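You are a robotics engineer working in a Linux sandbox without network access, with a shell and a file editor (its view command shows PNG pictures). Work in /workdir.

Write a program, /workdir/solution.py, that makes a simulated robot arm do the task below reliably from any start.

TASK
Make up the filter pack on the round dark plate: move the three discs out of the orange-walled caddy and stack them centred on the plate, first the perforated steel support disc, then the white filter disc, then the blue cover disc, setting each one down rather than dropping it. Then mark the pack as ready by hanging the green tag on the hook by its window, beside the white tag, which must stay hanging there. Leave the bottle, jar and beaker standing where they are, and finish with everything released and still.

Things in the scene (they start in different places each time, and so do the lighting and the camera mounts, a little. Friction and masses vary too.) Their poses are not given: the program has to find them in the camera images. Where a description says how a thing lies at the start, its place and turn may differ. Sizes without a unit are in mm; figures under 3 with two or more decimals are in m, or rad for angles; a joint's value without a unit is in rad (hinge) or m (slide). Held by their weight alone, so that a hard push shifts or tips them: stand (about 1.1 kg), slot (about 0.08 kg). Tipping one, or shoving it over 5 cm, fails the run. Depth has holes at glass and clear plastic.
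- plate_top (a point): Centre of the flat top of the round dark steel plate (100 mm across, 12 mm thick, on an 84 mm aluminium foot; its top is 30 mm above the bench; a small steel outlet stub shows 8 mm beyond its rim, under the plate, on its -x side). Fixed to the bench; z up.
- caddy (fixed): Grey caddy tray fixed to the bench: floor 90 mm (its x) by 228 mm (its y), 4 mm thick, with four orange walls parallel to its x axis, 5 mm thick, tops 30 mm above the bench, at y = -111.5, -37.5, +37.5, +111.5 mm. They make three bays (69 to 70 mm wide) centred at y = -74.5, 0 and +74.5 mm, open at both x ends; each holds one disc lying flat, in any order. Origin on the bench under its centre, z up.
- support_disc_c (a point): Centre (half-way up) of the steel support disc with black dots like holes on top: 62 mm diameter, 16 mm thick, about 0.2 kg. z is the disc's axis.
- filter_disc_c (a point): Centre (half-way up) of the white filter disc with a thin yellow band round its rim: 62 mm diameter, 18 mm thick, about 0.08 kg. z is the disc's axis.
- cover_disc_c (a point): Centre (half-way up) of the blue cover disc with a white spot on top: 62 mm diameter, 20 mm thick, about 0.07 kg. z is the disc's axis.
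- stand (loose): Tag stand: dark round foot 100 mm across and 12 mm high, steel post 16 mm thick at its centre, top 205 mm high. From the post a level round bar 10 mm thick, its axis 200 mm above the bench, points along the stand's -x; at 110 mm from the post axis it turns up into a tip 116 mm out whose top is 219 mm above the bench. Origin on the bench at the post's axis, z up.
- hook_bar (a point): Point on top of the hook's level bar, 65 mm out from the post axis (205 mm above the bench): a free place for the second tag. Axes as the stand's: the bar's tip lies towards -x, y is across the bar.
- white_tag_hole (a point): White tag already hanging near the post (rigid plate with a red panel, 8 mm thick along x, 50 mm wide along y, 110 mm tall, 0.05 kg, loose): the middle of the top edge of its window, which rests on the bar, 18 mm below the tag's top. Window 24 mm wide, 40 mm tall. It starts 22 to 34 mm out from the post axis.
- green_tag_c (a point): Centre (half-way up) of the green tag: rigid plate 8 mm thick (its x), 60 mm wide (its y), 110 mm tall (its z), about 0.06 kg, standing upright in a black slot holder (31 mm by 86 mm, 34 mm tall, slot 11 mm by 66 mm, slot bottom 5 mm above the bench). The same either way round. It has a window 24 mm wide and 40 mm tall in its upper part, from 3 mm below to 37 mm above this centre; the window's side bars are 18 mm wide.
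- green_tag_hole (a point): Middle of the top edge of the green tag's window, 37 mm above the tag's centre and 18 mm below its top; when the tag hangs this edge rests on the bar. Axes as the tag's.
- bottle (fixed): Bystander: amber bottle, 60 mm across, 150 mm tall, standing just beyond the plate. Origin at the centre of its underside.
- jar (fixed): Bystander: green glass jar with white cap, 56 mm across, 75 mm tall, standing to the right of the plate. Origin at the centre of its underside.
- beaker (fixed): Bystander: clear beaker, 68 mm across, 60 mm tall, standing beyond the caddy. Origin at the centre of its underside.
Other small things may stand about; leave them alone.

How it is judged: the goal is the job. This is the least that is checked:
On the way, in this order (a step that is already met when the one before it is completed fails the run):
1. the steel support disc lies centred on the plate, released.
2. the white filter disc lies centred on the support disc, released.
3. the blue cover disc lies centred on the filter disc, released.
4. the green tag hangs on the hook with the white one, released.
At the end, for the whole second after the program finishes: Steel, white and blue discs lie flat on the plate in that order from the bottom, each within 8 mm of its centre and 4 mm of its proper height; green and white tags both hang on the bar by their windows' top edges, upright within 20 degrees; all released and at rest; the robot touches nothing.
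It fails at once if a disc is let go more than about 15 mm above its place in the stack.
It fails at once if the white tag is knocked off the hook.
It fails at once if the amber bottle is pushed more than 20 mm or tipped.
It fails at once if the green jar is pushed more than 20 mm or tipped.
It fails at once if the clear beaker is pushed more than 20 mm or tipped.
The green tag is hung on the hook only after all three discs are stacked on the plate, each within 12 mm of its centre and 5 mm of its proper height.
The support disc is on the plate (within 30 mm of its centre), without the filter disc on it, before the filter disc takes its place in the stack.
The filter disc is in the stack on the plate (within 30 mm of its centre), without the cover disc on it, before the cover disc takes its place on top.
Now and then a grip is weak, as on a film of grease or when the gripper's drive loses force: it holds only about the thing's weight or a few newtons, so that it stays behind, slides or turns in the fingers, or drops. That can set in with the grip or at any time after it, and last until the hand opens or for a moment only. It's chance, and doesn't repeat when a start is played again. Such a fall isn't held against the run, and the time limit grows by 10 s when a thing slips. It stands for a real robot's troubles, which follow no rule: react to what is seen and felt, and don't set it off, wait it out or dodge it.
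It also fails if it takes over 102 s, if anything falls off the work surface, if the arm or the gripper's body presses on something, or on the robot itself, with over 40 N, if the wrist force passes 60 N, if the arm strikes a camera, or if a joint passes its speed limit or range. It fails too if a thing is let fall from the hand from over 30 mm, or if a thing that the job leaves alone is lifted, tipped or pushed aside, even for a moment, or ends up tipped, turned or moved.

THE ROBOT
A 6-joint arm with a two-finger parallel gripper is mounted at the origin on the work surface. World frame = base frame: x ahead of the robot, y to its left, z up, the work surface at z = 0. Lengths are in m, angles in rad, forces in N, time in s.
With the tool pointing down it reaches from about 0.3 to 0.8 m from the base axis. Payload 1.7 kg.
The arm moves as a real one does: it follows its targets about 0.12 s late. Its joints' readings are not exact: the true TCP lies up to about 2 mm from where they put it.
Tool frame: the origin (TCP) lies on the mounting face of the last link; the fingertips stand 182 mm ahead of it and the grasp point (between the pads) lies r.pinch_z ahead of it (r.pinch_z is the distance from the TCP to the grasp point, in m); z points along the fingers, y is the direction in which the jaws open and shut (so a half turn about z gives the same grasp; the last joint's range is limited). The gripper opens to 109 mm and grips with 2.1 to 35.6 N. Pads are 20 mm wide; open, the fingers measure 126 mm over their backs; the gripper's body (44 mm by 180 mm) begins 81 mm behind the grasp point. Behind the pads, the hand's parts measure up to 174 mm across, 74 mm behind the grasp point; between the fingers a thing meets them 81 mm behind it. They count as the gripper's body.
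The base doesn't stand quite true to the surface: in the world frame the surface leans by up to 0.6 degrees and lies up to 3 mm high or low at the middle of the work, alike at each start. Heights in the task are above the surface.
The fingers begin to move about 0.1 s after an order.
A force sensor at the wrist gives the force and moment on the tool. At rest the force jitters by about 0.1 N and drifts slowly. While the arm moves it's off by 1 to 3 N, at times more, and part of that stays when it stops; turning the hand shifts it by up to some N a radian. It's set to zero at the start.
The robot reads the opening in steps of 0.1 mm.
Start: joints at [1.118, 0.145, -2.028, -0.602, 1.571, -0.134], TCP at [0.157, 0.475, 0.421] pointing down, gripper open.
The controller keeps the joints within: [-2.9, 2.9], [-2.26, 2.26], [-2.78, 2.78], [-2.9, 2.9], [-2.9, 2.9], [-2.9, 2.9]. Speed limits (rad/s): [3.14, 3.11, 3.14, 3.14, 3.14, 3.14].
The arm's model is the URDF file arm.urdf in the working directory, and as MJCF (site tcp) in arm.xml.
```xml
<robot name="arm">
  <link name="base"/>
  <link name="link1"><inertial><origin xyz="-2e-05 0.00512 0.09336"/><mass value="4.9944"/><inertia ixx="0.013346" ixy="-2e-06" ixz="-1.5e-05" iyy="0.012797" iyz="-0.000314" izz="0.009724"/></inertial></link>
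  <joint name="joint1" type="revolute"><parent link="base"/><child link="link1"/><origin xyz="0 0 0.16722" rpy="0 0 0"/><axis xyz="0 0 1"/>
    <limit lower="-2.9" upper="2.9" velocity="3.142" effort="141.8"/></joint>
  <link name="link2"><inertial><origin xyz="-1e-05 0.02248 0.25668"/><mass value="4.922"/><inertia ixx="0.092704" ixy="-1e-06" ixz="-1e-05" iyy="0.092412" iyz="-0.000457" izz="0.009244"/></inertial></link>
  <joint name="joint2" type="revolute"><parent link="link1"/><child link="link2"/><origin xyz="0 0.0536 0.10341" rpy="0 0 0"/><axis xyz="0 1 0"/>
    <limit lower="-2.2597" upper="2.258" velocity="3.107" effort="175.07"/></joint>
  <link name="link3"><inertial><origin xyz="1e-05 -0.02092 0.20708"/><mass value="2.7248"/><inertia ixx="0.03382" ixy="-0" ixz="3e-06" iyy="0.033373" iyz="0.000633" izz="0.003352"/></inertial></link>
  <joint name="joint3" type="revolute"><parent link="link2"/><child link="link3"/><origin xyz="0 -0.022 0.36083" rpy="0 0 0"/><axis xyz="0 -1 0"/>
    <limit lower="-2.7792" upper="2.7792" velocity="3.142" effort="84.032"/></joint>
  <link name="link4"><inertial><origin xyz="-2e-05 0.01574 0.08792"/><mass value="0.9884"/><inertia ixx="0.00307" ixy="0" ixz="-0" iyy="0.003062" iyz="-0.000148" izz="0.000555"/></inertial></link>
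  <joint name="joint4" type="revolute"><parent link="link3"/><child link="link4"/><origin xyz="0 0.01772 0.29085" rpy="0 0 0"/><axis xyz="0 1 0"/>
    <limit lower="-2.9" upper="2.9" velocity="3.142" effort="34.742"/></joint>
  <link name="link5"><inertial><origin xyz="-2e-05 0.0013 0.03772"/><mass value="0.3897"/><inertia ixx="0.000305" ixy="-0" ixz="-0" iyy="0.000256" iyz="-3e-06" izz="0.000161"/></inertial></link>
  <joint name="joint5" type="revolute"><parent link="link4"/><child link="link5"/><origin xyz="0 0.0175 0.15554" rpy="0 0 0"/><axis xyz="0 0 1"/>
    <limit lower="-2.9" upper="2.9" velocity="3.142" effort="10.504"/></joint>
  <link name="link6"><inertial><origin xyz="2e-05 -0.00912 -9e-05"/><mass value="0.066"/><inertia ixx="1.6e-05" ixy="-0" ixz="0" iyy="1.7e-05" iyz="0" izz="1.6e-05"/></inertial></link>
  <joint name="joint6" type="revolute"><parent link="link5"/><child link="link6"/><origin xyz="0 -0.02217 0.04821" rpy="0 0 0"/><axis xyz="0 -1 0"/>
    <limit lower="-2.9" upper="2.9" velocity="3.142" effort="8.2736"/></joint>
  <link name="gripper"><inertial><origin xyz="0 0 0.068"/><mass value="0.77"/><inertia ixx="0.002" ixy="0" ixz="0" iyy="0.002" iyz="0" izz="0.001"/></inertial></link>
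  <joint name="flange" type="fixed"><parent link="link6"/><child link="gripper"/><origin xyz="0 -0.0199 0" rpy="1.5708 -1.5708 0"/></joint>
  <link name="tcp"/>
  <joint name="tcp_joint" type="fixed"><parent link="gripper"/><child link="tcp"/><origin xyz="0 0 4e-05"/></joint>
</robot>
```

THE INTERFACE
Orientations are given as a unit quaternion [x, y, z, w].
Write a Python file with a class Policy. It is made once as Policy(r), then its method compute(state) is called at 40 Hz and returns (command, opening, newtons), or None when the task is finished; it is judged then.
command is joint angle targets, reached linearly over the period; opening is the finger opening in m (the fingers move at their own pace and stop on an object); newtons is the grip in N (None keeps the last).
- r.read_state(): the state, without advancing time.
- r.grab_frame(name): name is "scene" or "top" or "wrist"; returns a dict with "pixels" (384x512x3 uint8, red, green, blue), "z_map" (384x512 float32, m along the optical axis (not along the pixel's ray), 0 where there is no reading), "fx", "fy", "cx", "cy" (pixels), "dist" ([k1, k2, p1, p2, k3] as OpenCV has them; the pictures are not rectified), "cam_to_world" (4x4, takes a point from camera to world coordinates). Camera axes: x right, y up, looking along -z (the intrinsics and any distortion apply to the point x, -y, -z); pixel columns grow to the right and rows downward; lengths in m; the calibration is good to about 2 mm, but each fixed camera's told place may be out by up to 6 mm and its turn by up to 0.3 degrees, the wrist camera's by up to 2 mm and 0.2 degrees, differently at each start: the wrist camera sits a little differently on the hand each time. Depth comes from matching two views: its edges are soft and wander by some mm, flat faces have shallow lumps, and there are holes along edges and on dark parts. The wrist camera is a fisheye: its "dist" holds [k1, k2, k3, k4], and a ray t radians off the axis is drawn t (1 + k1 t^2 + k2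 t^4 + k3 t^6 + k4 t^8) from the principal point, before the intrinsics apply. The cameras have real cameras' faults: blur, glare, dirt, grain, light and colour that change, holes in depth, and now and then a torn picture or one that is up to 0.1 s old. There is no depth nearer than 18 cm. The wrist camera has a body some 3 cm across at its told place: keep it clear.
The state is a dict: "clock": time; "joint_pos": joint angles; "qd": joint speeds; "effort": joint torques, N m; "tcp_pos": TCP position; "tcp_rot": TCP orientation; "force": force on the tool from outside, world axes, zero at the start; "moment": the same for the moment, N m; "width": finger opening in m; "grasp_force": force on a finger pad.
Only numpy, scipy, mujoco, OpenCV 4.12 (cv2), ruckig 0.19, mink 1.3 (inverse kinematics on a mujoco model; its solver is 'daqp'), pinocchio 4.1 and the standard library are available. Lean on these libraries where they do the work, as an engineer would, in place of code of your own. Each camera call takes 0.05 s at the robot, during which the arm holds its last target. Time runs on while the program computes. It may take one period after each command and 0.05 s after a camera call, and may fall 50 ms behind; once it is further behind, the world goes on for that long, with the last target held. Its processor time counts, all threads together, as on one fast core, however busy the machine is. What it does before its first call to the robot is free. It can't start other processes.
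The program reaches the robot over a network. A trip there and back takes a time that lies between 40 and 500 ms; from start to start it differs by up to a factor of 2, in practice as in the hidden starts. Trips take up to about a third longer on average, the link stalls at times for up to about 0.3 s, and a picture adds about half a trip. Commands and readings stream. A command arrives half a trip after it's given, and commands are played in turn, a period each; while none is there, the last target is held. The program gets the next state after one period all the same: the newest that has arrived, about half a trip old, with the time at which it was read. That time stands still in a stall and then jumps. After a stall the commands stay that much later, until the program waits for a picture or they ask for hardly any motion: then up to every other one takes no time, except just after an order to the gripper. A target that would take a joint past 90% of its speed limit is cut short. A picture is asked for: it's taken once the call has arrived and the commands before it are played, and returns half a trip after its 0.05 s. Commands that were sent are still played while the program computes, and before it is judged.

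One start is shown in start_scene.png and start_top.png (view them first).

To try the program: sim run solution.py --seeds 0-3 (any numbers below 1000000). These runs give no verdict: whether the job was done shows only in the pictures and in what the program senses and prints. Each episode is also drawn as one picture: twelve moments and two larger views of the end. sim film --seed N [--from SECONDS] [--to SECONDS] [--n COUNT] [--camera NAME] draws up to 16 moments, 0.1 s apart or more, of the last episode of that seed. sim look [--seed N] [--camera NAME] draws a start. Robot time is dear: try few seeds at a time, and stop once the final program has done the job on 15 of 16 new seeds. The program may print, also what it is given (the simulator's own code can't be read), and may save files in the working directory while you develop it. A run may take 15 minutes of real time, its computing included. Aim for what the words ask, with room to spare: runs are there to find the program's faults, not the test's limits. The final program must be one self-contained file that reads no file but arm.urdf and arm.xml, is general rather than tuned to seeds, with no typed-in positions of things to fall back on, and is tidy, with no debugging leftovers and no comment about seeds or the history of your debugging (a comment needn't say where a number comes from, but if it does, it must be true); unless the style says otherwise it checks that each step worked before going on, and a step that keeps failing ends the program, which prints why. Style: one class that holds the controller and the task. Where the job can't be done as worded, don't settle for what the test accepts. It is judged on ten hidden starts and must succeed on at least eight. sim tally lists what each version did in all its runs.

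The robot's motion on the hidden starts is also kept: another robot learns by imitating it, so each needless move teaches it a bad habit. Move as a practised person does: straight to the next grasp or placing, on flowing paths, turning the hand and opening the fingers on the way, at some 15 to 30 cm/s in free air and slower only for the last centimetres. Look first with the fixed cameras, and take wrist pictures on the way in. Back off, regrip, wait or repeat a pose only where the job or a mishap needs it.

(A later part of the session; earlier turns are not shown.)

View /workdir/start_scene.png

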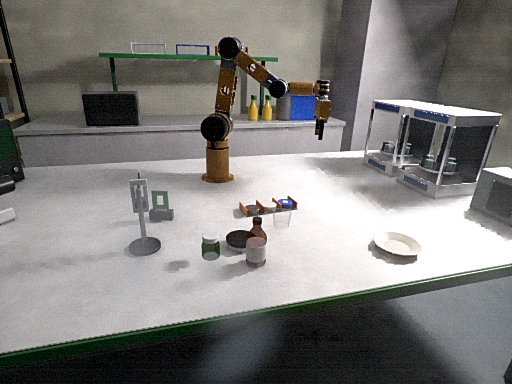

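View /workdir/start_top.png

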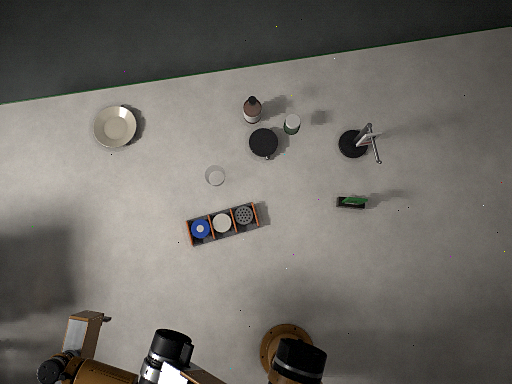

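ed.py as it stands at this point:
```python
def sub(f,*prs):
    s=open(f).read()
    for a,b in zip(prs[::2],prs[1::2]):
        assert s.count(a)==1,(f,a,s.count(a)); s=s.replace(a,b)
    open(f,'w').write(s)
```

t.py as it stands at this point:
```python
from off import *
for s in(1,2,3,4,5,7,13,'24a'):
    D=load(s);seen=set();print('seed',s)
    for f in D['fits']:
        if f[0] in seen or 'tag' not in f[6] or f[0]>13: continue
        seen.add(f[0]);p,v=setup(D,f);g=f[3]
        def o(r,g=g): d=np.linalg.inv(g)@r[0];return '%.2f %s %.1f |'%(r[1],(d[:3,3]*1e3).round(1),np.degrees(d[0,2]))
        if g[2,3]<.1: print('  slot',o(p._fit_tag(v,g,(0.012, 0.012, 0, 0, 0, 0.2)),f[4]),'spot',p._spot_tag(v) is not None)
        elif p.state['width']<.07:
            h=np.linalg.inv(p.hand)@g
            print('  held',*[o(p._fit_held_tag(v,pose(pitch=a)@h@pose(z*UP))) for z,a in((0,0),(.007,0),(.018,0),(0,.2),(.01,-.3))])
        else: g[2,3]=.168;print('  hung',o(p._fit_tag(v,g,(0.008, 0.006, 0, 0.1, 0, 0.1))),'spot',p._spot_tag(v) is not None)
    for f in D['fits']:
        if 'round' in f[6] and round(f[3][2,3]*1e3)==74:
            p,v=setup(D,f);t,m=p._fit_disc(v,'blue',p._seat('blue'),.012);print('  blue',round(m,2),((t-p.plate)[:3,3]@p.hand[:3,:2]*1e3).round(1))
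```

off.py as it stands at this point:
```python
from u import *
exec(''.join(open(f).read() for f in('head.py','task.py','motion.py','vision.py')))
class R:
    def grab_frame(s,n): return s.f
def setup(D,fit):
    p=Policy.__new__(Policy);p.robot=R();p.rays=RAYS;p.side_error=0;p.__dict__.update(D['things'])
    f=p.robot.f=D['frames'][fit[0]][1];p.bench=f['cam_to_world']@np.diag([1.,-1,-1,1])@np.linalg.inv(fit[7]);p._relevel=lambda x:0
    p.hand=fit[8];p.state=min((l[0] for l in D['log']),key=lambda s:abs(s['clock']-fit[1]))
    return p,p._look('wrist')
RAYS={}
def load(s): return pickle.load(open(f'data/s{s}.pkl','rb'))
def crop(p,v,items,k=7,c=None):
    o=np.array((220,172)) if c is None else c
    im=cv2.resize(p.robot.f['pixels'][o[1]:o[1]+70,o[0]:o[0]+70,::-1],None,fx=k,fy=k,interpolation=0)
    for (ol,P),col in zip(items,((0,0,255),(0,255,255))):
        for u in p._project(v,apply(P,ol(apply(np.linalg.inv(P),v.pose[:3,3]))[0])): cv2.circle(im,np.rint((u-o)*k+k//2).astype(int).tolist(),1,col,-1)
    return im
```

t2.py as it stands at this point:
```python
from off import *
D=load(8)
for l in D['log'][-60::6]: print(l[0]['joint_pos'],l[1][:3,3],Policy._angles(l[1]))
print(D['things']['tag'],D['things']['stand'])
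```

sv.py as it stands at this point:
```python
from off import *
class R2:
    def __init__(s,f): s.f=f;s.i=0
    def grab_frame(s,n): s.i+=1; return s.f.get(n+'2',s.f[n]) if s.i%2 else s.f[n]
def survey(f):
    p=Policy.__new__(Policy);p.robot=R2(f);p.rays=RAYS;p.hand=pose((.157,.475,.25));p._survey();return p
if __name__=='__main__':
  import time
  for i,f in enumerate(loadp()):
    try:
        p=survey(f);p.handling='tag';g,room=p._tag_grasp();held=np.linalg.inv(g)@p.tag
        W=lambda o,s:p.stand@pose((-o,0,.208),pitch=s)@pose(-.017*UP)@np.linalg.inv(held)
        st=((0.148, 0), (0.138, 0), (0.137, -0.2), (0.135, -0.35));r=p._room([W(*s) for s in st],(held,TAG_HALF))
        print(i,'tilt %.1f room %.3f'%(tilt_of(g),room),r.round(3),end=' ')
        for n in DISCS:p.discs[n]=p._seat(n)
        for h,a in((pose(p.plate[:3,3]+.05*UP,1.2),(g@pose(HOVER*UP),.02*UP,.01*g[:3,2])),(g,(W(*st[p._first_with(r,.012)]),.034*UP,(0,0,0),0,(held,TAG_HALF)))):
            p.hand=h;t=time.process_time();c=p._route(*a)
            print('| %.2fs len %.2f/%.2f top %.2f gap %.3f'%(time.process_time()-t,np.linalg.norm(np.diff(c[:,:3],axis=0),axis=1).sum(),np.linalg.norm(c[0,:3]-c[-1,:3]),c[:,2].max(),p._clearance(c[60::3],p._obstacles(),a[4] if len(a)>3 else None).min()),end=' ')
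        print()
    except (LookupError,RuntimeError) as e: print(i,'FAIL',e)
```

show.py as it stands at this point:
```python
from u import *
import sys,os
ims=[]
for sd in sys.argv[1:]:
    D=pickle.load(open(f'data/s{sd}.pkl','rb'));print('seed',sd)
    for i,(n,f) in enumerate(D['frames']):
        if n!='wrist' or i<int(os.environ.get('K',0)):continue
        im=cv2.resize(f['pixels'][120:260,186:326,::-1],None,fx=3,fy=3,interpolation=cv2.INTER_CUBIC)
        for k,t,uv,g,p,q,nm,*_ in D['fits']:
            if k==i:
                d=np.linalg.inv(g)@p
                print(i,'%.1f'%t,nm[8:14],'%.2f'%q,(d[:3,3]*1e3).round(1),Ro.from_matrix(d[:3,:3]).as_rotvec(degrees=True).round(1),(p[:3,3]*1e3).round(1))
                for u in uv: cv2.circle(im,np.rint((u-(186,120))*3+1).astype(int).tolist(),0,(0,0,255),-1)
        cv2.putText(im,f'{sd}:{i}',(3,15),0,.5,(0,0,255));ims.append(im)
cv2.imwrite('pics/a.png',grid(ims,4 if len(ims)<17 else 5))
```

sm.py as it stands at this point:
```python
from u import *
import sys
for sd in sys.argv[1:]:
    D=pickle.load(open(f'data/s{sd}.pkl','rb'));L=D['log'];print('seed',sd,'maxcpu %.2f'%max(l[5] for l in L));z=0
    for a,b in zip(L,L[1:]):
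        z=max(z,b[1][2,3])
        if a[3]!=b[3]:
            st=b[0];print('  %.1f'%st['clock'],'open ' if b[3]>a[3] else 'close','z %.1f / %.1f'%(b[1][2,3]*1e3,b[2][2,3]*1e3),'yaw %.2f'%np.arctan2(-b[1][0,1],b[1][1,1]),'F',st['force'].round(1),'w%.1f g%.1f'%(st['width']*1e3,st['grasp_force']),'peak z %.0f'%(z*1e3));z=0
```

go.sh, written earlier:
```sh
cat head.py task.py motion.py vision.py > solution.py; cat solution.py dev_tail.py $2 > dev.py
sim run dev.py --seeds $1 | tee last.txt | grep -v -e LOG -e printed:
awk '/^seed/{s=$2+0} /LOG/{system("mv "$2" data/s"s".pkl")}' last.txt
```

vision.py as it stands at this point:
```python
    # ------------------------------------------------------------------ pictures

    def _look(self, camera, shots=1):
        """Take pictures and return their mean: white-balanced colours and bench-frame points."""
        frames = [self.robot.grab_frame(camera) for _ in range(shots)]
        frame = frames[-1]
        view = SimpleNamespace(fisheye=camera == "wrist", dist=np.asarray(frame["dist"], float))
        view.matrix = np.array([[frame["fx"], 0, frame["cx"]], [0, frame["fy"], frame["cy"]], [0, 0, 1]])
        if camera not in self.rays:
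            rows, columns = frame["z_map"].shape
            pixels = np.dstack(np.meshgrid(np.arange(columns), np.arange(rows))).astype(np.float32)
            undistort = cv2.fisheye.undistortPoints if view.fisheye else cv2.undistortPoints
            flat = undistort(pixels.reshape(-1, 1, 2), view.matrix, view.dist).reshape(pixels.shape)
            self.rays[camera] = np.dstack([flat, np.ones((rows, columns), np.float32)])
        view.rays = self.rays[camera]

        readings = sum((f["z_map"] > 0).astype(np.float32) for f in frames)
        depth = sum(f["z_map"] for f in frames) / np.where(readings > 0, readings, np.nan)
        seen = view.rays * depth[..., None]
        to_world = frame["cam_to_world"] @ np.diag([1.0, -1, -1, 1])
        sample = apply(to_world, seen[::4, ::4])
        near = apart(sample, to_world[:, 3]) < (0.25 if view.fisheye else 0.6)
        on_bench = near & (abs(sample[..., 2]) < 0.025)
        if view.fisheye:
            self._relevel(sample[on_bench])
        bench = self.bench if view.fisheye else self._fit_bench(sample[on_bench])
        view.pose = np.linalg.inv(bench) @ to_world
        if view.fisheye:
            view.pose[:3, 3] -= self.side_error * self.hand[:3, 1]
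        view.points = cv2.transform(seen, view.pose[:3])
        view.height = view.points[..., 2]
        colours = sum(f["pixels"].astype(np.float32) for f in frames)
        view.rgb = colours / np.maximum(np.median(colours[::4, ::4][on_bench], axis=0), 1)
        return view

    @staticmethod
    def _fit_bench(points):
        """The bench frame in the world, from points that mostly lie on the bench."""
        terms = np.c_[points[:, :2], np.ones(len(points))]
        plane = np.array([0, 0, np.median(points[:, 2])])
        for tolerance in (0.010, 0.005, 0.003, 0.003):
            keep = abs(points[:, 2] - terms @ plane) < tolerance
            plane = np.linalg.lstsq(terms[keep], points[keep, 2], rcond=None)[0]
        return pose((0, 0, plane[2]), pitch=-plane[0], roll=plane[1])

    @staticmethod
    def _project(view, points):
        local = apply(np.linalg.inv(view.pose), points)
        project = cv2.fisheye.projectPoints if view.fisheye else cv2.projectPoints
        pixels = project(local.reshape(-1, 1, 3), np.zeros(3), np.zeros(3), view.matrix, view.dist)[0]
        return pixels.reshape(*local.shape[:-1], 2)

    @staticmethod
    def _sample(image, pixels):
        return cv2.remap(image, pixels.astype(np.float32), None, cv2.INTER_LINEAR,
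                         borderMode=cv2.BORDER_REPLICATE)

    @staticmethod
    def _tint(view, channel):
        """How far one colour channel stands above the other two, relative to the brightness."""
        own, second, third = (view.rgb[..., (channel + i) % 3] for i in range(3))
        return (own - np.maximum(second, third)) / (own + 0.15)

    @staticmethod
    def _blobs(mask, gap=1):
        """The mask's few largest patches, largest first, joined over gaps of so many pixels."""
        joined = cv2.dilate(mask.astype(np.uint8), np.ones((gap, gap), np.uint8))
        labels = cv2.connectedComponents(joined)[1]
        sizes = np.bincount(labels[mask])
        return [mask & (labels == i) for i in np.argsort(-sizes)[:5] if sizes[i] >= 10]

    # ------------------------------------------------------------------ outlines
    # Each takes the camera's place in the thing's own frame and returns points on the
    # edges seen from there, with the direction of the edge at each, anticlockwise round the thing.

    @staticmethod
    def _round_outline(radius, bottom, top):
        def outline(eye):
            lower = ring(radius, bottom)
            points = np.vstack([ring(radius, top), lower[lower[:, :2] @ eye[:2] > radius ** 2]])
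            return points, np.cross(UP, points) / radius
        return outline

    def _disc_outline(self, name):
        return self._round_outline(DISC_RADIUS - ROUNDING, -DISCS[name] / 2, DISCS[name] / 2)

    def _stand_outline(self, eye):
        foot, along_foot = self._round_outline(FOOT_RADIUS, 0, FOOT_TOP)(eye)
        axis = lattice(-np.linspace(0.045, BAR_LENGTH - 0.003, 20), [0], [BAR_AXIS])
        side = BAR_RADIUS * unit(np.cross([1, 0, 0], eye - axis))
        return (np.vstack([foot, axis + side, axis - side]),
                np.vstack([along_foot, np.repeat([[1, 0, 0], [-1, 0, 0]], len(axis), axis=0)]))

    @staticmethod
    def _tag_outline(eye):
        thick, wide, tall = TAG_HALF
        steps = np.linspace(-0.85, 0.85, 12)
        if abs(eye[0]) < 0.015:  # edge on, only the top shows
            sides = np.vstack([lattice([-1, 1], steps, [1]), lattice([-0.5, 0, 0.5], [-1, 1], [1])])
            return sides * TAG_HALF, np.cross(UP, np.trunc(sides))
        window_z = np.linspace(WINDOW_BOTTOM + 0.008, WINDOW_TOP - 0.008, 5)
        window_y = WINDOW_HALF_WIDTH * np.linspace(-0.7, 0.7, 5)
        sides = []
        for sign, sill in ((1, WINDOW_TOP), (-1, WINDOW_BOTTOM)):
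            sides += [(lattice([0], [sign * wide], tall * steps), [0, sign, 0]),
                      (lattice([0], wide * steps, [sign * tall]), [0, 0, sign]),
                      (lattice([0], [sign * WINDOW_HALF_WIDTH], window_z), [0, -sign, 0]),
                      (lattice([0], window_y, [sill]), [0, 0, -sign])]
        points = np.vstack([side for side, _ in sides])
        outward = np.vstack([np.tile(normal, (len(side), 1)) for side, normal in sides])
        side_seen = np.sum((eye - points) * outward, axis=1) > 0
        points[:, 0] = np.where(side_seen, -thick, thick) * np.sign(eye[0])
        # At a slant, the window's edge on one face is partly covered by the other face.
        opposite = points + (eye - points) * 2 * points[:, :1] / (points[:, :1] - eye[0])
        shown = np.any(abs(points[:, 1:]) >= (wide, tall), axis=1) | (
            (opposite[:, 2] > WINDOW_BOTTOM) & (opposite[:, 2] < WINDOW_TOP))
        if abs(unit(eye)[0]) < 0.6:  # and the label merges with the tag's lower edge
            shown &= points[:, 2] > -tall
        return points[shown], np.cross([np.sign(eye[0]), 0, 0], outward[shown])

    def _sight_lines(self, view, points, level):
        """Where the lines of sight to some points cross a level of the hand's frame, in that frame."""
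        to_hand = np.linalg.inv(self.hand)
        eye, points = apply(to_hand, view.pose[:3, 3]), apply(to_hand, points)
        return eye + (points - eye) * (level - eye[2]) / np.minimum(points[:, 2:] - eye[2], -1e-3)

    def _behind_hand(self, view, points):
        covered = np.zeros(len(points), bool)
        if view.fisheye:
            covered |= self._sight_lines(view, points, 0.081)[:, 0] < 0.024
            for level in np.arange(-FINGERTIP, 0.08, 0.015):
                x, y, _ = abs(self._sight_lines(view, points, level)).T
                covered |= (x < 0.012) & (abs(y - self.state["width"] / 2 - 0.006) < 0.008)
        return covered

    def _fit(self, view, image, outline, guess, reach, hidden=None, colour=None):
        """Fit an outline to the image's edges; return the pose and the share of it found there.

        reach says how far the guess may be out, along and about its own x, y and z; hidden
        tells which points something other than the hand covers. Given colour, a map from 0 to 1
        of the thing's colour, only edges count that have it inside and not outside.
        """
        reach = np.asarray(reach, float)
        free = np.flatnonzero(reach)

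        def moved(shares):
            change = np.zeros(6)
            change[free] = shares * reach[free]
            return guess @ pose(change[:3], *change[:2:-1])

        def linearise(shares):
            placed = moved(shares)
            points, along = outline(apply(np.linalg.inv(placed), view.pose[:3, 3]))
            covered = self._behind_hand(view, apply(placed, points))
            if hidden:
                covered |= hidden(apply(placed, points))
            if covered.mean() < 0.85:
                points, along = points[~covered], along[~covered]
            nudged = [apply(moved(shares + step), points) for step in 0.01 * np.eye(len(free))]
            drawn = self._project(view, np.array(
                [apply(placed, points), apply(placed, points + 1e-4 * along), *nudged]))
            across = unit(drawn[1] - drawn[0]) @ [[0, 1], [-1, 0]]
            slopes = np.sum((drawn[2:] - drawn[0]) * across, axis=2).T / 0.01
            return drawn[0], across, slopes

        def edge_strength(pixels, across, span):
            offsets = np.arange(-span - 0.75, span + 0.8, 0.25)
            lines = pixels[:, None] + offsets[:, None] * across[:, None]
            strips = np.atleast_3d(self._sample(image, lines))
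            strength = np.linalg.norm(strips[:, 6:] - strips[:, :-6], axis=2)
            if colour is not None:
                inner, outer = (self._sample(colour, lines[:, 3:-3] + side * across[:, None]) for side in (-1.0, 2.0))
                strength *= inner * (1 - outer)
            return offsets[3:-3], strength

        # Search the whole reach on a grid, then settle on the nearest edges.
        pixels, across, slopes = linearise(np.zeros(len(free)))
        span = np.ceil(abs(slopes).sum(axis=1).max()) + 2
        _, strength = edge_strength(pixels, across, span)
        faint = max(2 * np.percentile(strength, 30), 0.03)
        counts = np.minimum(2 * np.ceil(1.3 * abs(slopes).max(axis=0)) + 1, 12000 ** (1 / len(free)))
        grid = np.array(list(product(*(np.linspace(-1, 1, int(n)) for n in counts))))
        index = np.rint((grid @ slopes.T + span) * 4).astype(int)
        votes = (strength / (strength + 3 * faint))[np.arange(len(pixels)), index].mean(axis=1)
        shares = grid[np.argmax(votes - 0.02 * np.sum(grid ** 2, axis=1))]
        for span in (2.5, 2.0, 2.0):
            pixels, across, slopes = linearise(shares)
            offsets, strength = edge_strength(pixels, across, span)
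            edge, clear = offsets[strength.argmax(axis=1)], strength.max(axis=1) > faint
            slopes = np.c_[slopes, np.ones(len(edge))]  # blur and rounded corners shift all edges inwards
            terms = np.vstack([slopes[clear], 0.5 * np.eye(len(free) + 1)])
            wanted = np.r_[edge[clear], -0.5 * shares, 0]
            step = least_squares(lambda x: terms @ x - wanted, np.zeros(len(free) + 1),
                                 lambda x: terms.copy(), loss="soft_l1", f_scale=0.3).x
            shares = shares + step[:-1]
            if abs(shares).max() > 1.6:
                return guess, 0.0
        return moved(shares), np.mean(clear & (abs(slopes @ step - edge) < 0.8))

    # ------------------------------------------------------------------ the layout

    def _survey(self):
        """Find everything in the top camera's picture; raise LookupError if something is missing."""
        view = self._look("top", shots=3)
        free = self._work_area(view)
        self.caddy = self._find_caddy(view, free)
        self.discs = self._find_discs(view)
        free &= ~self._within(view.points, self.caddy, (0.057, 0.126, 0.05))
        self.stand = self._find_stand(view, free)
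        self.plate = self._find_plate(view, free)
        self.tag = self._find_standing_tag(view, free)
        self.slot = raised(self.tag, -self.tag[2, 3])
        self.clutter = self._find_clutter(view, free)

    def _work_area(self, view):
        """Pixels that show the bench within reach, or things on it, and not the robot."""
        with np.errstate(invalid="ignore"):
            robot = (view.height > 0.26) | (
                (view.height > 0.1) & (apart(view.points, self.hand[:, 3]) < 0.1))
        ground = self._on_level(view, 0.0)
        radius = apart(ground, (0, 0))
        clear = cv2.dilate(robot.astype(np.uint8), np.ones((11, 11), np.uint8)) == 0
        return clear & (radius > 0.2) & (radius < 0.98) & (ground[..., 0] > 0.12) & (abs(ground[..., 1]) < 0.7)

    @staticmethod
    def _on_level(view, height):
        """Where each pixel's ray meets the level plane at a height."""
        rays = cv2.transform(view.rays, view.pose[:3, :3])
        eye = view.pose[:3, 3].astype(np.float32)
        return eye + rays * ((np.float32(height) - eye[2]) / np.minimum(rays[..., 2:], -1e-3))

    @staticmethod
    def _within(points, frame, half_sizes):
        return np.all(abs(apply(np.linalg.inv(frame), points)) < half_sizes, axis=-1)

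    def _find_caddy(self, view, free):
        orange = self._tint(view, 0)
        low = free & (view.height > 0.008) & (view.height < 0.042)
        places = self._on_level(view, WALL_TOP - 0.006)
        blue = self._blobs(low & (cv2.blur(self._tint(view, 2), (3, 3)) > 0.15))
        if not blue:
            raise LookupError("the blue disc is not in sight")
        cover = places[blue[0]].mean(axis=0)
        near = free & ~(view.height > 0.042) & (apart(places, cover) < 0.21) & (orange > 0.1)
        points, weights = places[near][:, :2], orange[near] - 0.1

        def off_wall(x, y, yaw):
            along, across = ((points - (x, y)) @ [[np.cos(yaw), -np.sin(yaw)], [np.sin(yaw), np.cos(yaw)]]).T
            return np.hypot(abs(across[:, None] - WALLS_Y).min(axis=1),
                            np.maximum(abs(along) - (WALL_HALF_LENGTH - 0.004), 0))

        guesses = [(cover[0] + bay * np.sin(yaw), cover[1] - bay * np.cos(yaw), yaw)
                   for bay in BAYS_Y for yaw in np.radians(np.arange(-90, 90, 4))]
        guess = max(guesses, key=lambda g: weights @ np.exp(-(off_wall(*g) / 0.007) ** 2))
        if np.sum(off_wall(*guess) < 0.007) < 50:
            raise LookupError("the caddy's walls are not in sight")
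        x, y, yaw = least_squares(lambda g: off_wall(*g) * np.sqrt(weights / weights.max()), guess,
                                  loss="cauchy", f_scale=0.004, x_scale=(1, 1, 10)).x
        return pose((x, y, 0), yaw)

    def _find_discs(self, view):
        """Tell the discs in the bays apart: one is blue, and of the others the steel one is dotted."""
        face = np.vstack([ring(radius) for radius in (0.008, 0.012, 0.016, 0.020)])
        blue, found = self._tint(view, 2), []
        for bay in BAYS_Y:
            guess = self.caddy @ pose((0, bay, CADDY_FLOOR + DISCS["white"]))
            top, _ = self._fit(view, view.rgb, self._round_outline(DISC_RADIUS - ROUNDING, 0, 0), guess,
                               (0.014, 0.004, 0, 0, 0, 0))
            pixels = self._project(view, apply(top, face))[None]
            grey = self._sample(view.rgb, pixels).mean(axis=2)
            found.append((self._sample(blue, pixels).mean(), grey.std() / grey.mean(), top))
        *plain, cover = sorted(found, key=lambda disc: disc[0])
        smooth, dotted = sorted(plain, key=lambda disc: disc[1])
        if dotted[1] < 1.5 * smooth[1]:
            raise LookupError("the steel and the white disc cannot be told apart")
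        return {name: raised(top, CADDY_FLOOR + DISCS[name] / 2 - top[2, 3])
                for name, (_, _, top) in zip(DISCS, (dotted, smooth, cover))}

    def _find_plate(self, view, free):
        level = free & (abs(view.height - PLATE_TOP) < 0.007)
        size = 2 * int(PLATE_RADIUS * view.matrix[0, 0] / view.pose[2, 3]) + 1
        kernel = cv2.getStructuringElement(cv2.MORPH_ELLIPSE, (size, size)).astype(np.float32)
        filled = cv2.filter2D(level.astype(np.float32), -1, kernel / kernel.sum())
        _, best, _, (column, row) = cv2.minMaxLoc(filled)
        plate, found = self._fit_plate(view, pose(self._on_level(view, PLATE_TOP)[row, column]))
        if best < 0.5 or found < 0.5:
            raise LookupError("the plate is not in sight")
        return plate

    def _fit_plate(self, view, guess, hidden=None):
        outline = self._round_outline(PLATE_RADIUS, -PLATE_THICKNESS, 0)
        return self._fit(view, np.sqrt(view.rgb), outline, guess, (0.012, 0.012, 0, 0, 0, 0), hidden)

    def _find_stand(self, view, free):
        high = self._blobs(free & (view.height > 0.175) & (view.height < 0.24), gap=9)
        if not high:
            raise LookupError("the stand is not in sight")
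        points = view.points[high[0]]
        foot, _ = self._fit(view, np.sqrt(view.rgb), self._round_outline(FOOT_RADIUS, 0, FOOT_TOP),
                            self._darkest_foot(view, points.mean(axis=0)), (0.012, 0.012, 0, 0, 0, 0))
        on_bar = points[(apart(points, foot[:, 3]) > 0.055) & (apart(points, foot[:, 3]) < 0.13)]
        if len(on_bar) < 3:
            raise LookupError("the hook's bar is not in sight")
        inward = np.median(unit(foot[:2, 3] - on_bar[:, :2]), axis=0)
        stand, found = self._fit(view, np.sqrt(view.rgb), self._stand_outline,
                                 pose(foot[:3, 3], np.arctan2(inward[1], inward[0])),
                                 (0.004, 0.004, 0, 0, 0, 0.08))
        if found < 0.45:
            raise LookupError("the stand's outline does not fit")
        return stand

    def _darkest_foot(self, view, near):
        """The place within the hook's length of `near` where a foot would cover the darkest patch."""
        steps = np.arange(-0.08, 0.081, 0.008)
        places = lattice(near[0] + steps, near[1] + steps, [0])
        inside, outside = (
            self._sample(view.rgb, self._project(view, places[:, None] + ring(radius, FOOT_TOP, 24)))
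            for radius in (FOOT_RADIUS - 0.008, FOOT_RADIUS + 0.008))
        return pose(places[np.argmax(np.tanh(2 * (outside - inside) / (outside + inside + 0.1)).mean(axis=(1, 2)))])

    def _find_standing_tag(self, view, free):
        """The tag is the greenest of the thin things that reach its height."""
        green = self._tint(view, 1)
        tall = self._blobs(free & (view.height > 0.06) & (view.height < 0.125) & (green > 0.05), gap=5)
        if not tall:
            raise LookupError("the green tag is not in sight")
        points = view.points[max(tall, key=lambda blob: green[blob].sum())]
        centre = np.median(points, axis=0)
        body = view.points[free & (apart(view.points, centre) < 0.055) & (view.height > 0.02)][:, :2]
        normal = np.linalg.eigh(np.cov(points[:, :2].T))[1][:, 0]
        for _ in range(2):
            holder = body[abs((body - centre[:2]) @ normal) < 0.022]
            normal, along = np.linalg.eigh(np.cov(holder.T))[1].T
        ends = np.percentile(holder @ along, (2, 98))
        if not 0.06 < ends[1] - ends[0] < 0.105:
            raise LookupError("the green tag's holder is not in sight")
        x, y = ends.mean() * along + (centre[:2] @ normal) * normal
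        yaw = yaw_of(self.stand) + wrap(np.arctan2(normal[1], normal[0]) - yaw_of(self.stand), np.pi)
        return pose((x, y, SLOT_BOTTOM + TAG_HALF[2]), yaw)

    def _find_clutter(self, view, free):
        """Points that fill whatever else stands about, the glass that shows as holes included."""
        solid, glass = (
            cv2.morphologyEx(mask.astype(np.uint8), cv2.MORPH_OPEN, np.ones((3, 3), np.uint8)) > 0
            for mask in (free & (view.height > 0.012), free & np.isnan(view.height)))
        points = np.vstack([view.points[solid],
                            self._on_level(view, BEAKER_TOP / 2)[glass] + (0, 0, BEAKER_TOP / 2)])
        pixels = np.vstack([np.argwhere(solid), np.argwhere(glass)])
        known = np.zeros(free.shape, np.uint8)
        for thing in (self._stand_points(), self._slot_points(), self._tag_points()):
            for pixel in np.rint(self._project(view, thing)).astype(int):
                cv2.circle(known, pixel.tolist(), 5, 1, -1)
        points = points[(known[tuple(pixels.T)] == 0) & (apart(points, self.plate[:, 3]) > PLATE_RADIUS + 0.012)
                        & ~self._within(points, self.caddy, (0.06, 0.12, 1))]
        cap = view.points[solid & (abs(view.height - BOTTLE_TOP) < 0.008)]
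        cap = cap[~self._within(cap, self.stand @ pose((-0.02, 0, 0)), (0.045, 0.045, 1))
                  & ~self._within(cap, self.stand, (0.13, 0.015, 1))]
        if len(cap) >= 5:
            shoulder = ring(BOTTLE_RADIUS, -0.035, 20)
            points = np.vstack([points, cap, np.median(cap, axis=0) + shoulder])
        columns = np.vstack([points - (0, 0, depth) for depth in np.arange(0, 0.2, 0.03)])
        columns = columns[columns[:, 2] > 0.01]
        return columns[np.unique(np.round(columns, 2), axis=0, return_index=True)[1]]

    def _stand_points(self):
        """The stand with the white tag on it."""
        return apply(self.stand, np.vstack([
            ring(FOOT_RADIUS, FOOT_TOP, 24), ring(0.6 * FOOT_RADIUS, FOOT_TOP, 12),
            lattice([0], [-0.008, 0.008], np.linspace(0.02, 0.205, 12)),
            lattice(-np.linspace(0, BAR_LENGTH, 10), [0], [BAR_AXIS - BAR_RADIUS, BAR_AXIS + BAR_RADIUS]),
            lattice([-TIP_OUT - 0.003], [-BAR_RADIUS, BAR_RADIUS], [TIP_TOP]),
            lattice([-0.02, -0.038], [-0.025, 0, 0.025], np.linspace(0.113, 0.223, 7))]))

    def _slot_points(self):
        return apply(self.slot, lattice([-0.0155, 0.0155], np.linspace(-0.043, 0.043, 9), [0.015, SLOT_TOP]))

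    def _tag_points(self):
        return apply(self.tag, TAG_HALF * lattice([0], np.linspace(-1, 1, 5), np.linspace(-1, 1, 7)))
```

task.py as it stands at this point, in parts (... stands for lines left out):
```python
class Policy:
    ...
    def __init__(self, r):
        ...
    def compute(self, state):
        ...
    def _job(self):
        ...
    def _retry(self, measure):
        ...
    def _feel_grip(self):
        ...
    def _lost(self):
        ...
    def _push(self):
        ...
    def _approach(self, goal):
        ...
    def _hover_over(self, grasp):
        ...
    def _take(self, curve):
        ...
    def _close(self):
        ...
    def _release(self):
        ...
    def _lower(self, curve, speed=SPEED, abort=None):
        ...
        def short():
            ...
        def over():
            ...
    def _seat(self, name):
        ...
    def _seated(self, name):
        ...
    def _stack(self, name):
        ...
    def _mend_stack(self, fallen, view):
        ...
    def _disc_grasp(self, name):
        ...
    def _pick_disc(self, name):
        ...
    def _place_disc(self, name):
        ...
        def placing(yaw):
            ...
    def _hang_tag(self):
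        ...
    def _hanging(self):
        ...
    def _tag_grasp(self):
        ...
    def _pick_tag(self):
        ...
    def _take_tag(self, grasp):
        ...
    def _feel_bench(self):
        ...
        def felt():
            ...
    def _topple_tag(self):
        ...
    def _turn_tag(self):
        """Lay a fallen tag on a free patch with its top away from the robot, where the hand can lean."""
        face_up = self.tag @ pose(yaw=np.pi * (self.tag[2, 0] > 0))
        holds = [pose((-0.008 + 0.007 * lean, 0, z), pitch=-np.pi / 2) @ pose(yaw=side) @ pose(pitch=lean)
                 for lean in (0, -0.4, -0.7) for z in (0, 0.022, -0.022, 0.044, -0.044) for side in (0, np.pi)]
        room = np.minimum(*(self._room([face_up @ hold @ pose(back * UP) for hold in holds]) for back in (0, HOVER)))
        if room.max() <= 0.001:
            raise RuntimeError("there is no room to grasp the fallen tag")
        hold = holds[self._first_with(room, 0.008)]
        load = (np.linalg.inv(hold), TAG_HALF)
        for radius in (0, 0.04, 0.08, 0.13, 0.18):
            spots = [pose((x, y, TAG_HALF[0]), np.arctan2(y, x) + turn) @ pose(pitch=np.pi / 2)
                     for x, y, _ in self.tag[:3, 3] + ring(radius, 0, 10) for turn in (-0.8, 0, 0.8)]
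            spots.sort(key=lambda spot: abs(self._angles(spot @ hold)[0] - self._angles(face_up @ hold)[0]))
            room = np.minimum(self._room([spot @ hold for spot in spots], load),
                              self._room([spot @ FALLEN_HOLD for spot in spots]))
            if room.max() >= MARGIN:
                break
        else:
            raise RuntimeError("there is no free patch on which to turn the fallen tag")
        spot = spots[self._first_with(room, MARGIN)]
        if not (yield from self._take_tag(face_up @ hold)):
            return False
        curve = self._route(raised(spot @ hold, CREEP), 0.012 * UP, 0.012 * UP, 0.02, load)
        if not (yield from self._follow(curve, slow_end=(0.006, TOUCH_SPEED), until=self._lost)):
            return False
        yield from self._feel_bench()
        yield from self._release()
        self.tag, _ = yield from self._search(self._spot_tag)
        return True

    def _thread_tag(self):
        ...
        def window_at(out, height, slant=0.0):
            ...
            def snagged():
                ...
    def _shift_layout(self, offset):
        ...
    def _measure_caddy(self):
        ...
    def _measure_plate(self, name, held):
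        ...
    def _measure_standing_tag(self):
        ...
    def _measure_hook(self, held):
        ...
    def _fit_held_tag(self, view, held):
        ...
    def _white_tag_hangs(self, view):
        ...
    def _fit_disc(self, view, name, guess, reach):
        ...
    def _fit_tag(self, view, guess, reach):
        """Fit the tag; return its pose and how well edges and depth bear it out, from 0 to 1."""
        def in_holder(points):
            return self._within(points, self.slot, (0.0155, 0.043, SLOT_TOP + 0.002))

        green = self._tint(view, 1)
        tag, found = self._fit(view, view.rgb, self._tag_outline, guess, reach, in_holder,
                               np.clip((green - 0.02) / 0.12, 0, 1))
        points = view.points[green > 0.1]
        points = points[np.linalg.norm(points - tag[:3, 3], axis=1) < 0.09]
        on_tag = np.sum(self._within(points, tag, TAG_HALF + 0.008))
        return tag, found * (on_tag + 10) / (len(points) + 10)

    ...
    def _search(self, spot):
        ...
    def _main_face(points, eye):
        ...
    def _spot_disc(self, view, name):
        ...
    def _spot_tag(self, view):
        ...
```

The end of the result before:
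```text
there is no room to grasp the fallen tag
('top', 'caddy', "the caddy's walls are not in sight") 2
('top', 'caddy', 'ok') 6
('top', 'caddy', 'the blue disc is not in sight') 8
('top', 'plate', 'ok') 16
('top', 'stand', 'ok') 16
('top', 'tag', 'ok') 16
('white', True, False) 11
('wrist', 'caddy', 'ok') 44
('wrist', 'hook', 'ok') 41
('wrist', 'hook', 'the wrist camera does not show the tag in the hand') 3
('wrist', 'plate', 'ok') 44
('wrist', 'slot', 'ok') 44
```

```bash
cd /workdir; python - <<'E'
from ed import sub
sub('vision.py','''        blue = self._blobs(low & (cv2.blur(self._tint(view, 2), (3, 3)) > 0.15))
''','''        blueness = cv2.blur(self._tint(view, 2), (5, 5))
        blue = self._blobs(low & (blueness > 0.5 * blueness[low].max(initial=0.05)))
''','''(apart(places, cover) < 0.21) & (orange > 0.1)
        points, weights = places[near][:, :2], orange[near] - 0.1
''','''(apart(places, cover) < 0.21)
        faint = np.clip(np.sort(orange[near])[-300], 0.02, 0.1)
        near &= orange > faint
        points, weights = places[near][:, :2], np.sqrt(orange[near] - faint)
''')
sub('task.py','''        tag, found = self._fit(view, view.rgb, self._tag_outline, guess, reach, in_holder,
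                               np.clip((green - 0.02) / 0.12, 0, 1))
''','''        full = np.clip(0.6 * cv2.dilate(green, np.ones((15, 15), np.uint8)), 0.05, 0.14)
        tag, found = self._fit(view, view.rgb, self._tag_outline, guess, reach, in_holder,
                               np.clip(1.15 * green / full - 0.15, 0, 1))
''')
E
OPENBLAS_NUM_THREADS=1 python t3.py; python t.py | grep -A3 "seed 24a"; cat > t2.py <<'E'
from off import *
D=load(16);p,v=setup(D,D['fits'][-1]);p.handling='tag';f=p.tag@pose(yaw=np.pi*(p.tag[2,0]>0));print(np.linalg.inv(p.stand)@f,f[:3,3])
for lean in(0,-.15,-.25,-.3,-.4,-.55,-.7):
  H=[f@pose((-.008,0,z),pitch=-np.pi/2)@pose(pitch=lean) for z in(0,-.022,-.044)];print(lean,p._room(H),p._room([h@pose(HOVER*UP) for h in H]))
E
python t2.py
```

```text
there is no room to grasp the fallen tag
('top', 'caddy', "the caddy's walls are not in sight") 1
('top', 'caddy', 'WRONG') 1
('top', 'caddy', 'ok') 12
('top', 'caddy', 'the plate is not in sight') 2
('top', 'plate', 'ok') 16
('top', 'stand', 'ok') 16
('top', 'tag', 'ok') 16
('white', True, False) 11
('wrist', 'caddy', 'ok') 44
('wrist', 'hook', 'ok') 44
('wrist', 'plate', 'ok') 44
('wrist', 'slot', 'ok') 44
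seed 24a
  slot 0.86 [ 0.2 -0.   0. ] 0.0 | spot True
  held 0.78 [ 0.   1.  -2.1] 0.0 | 0.78 [ 0.   0.9 -2. ] 0.0 | 0.78 [ 0.   1.  -1.9] 0.0 | 0.69 [-0.7  0.9 -2.2] 1.0 | 0.74 [-0.7  0.8 -2.2] 1.0 |
  hung 0.00 [0. 0. 0.] 0.0 | spot False
[[ 0.4953 -0.0141  0.8686 -0.0953]
 [-0.0014  0.9999  0.017  -0.0011]
 [-0.8687 -0.0096  0.4952  0.0316]
 [ 0.      0.      0.      1.    ]] [ 0.4893 -0.1774  0.0316]
0 [0.     0.     0.0052] [ 0.0225  0.0106 -0.0018]
-0.15 [ 0.     -0.0079 -0.0166] [-0.0095 -0.0203 -0.031 ]
-0.25 [-0.0119 -0.0199 -0.0278] [-0.0261 -0.0357 -0.0451]
-0.3 [-0.0174 -0.0251 -0.035 ] [-0.033  -0.042  -0.0507]
-0.4 [-0.043  -0.0537 -0.0644] [-0.0443 -0.0522 -0.0597]
-0.55 [-1. -1. -1.] [-1. -1. -1.]
-0.7 [-1. -1. -1.] [-1. -1. -1.]
```

```bash
cd /workdir; python - <<'E'
from ed import sub
sub('task.py',"-0.008 + 0.007 * lean","-0.008 - 0.007 * abs(lean)","for lean in (0, -0.4, -0.7) for z in (0, 0.022, -0.022, 0.044, -0.044) for side","for lean in (0, -0.2, 0.2, -0.4, 0.4, -0.7) for z in (0, 0.022, -0.022, 0.044, -0.044)\n                 for side")
sub('vision.py',"        cover = places[blue[0]].mean(axis=0)\n","        covers = [places[blob].mean(axis=0) for blob in blue[:3]]\n",
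"(apart(places, cover) < 0.21)","np.any([apart(places, cover) < 0.21 for cover in covers], axis=0)",
"        faint = np.clip(np.sort","        near &= cv2.dilate(low.astype(np.uint8), np.ones((3, 3), np.uint8)) > 0\n        faint = np.clip(np.sort",
"np.sort(orange[near])[-300]","np.sort(orange[near])[-300:][0]",
"                   for bay in BAYS_Y for yaw","                   for cover in covers for bay in BAYS_Y for yaw")
E
OPENBLAS_NUM_THREADS=1 python t3.py | head -7;  OPENBLAS_NUM_THREADS=1 python sv.py | grep -c FAIL
cat > still.py <<'E'

_j=Policy._job
def _job(s):
    yield from _j(s)
    o=[]
    for _ in range(7):
        t,m=s._fit_tag(s._look("wrist"),s.tag,(.004,.004,0,.05,0,.05));d=np.linalg.inv(s.tag)@t;o.append((round(d[0,3]*1e3,1).item(),round(np.degrees(d[1,2]),1).item()))
    print('swing',o)
Policy._job=_job
E
bash go.sh 18-21 still.py; python show.py 18 19 20 21 | grep -E "seed|(38|55|74)\. \]"; python sm.py 18 19 20 21 | grep -v close
```

```text
there is no room to grasp the fallen tag
('top', 'caddy', 'ok') 16
('top', 'plate', 'ok') 16
('top', 'stand', 'ok') 16
('top', 'tag', 'ok') 16
('white', True, False) 11
('wrist', 'caddy', 'ok') 44
0
seed 18: ran (35.71 s, 0.1 s of it while the program computed)
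  peaks (forces smoothed over 0.04 s; joint_speed as a share of its limit): {'wrist_N': 24.99, 'joint_speed': 0.35}
    Done: the discs are stacked and the green tag hangs on the hook.
    swing [(-0.1, -0.2), (-0.1, -0.2), (-0.1, -0.3), (-0.1, -0.0), (-0.0, -0.3), (-0.0, -0.1), (-0.1, -0.5)]
seed 19: ran (36.54 s, 0.2 s of it while the program computed)
  peaks (forces smoothed over 0.04 s; joint_speed as a share of its limit): {'wrist_N': 5.91, 'joint_speed': 0.3}
    Done: the discs are stacked and the green tag hangs on the hook.
    swing [(-0.0, -0.8), (-0.0, -0.0), (0.0, -0.3), (0.0, -0.4), (-0.0, -0.4), (0.1, -0.5), (0.2, -0.6)]
seed 20: ran (34.64 s, 0.11 s of it while the program computed)
  peaks (forces smoothed over 0.04 s; joint_speed as a share of its limit): {'wrist_N': 7.16, 'joint_speed': 0.37}
    The white disc is not where it should be; looking for it.
    Done: the discs are stacked and the green tag hangs on the hook.
    swing [(0.0, -0.3), (0.1, -0.2), (0.1, -0.2), (0.2, 0.1), (0.2, -0.1), (0.2, -0.2), (0.2, -0.2)]
seed 21: ran (35.23 s, 0.19 s of it while the program computed)
  peaks (forces smoothed over 0.04 s; joint_speed as a share of its limit): {'wrist_N': 16.32, 'joint_speed': 0.31}
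    Done: the discs are stacked and the green tag hangs on the hook.
    swing [(0.0, -0.5), (0.0, -1.6), (-0.0, -0.7), (-0.1, -0.5), (-0.1, -0.9), (-0.1, -0.8), (-0.1, -0.6)]
seed 18 drawn, picture: /workdir/pics/film_54_18.png
seed 19 drawn, picture: /workdir/pics/film_54_19.png
seed 20 drawn, picture: /workdir/pics/film_54_20.png
seed 21 drawn, picture: /workdir/pics/film_54_21.png
4 run
seed 18
5 8.8 round_ 0.53 [ 0.7 -1.7  0. ] [0. 0. 0.] [529.  -21.9  38. ]
6 16.1 round_ 0.84 [ 3.  -0.1  0. ] [0. 0. 0.] [531.2 -20.4  55. ]
7 23.4 round_ 0.63 [ 1.1 -0.2  0. ] [0. 0. 0.] [529.3 -20.4  74. ]
seed 19
5 9.2 round_ 0.69 [-0.4 -0.5  0. ] [0. 0. 0.] [615.  -51.9  38. ]
6 15.6 round_ 0.88 [ 0.5 -0.1  0. ] [0. 0. 0.] [615.9 -51.4  55. ]
7 22.6 round_ 0.75 [ 0.6 -0.9  0. ] [0. 0. 0.] [616.  -52.2  74. ]
seed 20
5 8.5 round_ 0.70 [ 0.  -1.3  0. ] [0. 0. 0.] [525.9 -70.1  38. ]
7 17.1 round_ 0.84 [1.2 0.9 0. ] [0. 0. 0.] [527.  -67.8  55. ]
8 21.7 round_ 0.61 [ 2.2 -1.2  0. ] [0. 0. 0.] [528.  -69.9  74. ]
seed 21
5 9.4 round_ 0.70 [ 1.2 -0.9  0. ] [0. 0. 0.] [ 434.1 -103.1   38. ]
6 16.7 round_ 0.92 [ 0.3 -0.7  0. ] [0. 0. 0.] [ 433.2 -103.    55. ]
7 23.5 round_ 0.38 [ 0.5 -1.4  0. ] [0. 0. 0.] [ 433.3 -103.7   74. ]
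seed 18 maxcpu 0.32
  8.5 open  z 44.2 / 44.6 yaw 2.07 F [-0.4 -0.1  1.2] w61.4 g25.0 peak z 103
  15.8 open  z 60.4 / 64.7 yaw 1.97 F [-2.1 -0.1 11.2] w61.3 g25.0 peak z 102
  23.2 open  z 78.2 / 81.1 yaw 1.97 F [0.8 0.2 5.4] w61.9 g3.0 peak z 118
  31.5 open  z 203.0 / 203.9 yaw 0.25 F [-0.2  0.   1.8] w59.8 g25.0 peak z 227
seed 19 maxcpu 0.29
  8.9 open  z 44.2 / 44.5 yaw 2.23 F [-1.2  0.1  2.4] w61.4 g25.0 peak z 103
  15.4 open  z 60.2 / 61.6 yaw 1.73 F [-0.6  0.2  2.3] w61.5 g25.0 peak z 102
  22.3 open  z 78.2 / 79.7 yaw 1.73 F [-3.3  1.3  7.7] w61.5 g25.0 peak z 118
  32.3 open  z 206.8 / 208.2 yaw 0.17 F [-1.2  0.7  5.4] w59.8 g25.0 peak z 231
seed 20 maxcpu 0.31
  8.2 open  z 44.2 / 45.0 yaw 1.11 F [-0.4  0.4  1. ] w61.4 g25.0 peak z 103
  11.7 open  z 75.0 / 55.3 yaw 2.02 F [ 0.  -0.5 -0.3] w41.6 g0.0 peak z 75
  16.8 open  z 60.2 / 62.3 yaw 2.31 F [-1.7  0.3  4.5] w61.4 g25.0 peak z 102
  21.4 open  z 78.2 / 80.2 yaw 2.31 F [-1.7  0.2  6.9] w61.5 g25.0 peak z 118
  30.6 open  z 203.0 / 203.7 yaw 0.13 F [0.  0.5 1.8] w59.8 g25.0 peak z 227
seed 21 maxcpu 0.34
  9.1 open  z 42.2 / 44.4 yaw 0.81 F [-1.6  0.4  5.8] w61.4 g25.0 peak z 103
  16.4 open  z 60.2 / 61.8 yaw 1.01 F [-1.8  0.9  7.1] w61.4 g25.0 peak z 102
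  23.2 open  z 78.2 / 79.5 yaw 1.01 F [-1.6  0.7  6.1] w61.5 g25.0 peak z 118
  31.4 open  z 203.0 / 205.6 yaw -0.14 F [-1.6  0.9  5.9] w59.8 g25.0 peak z 227
```

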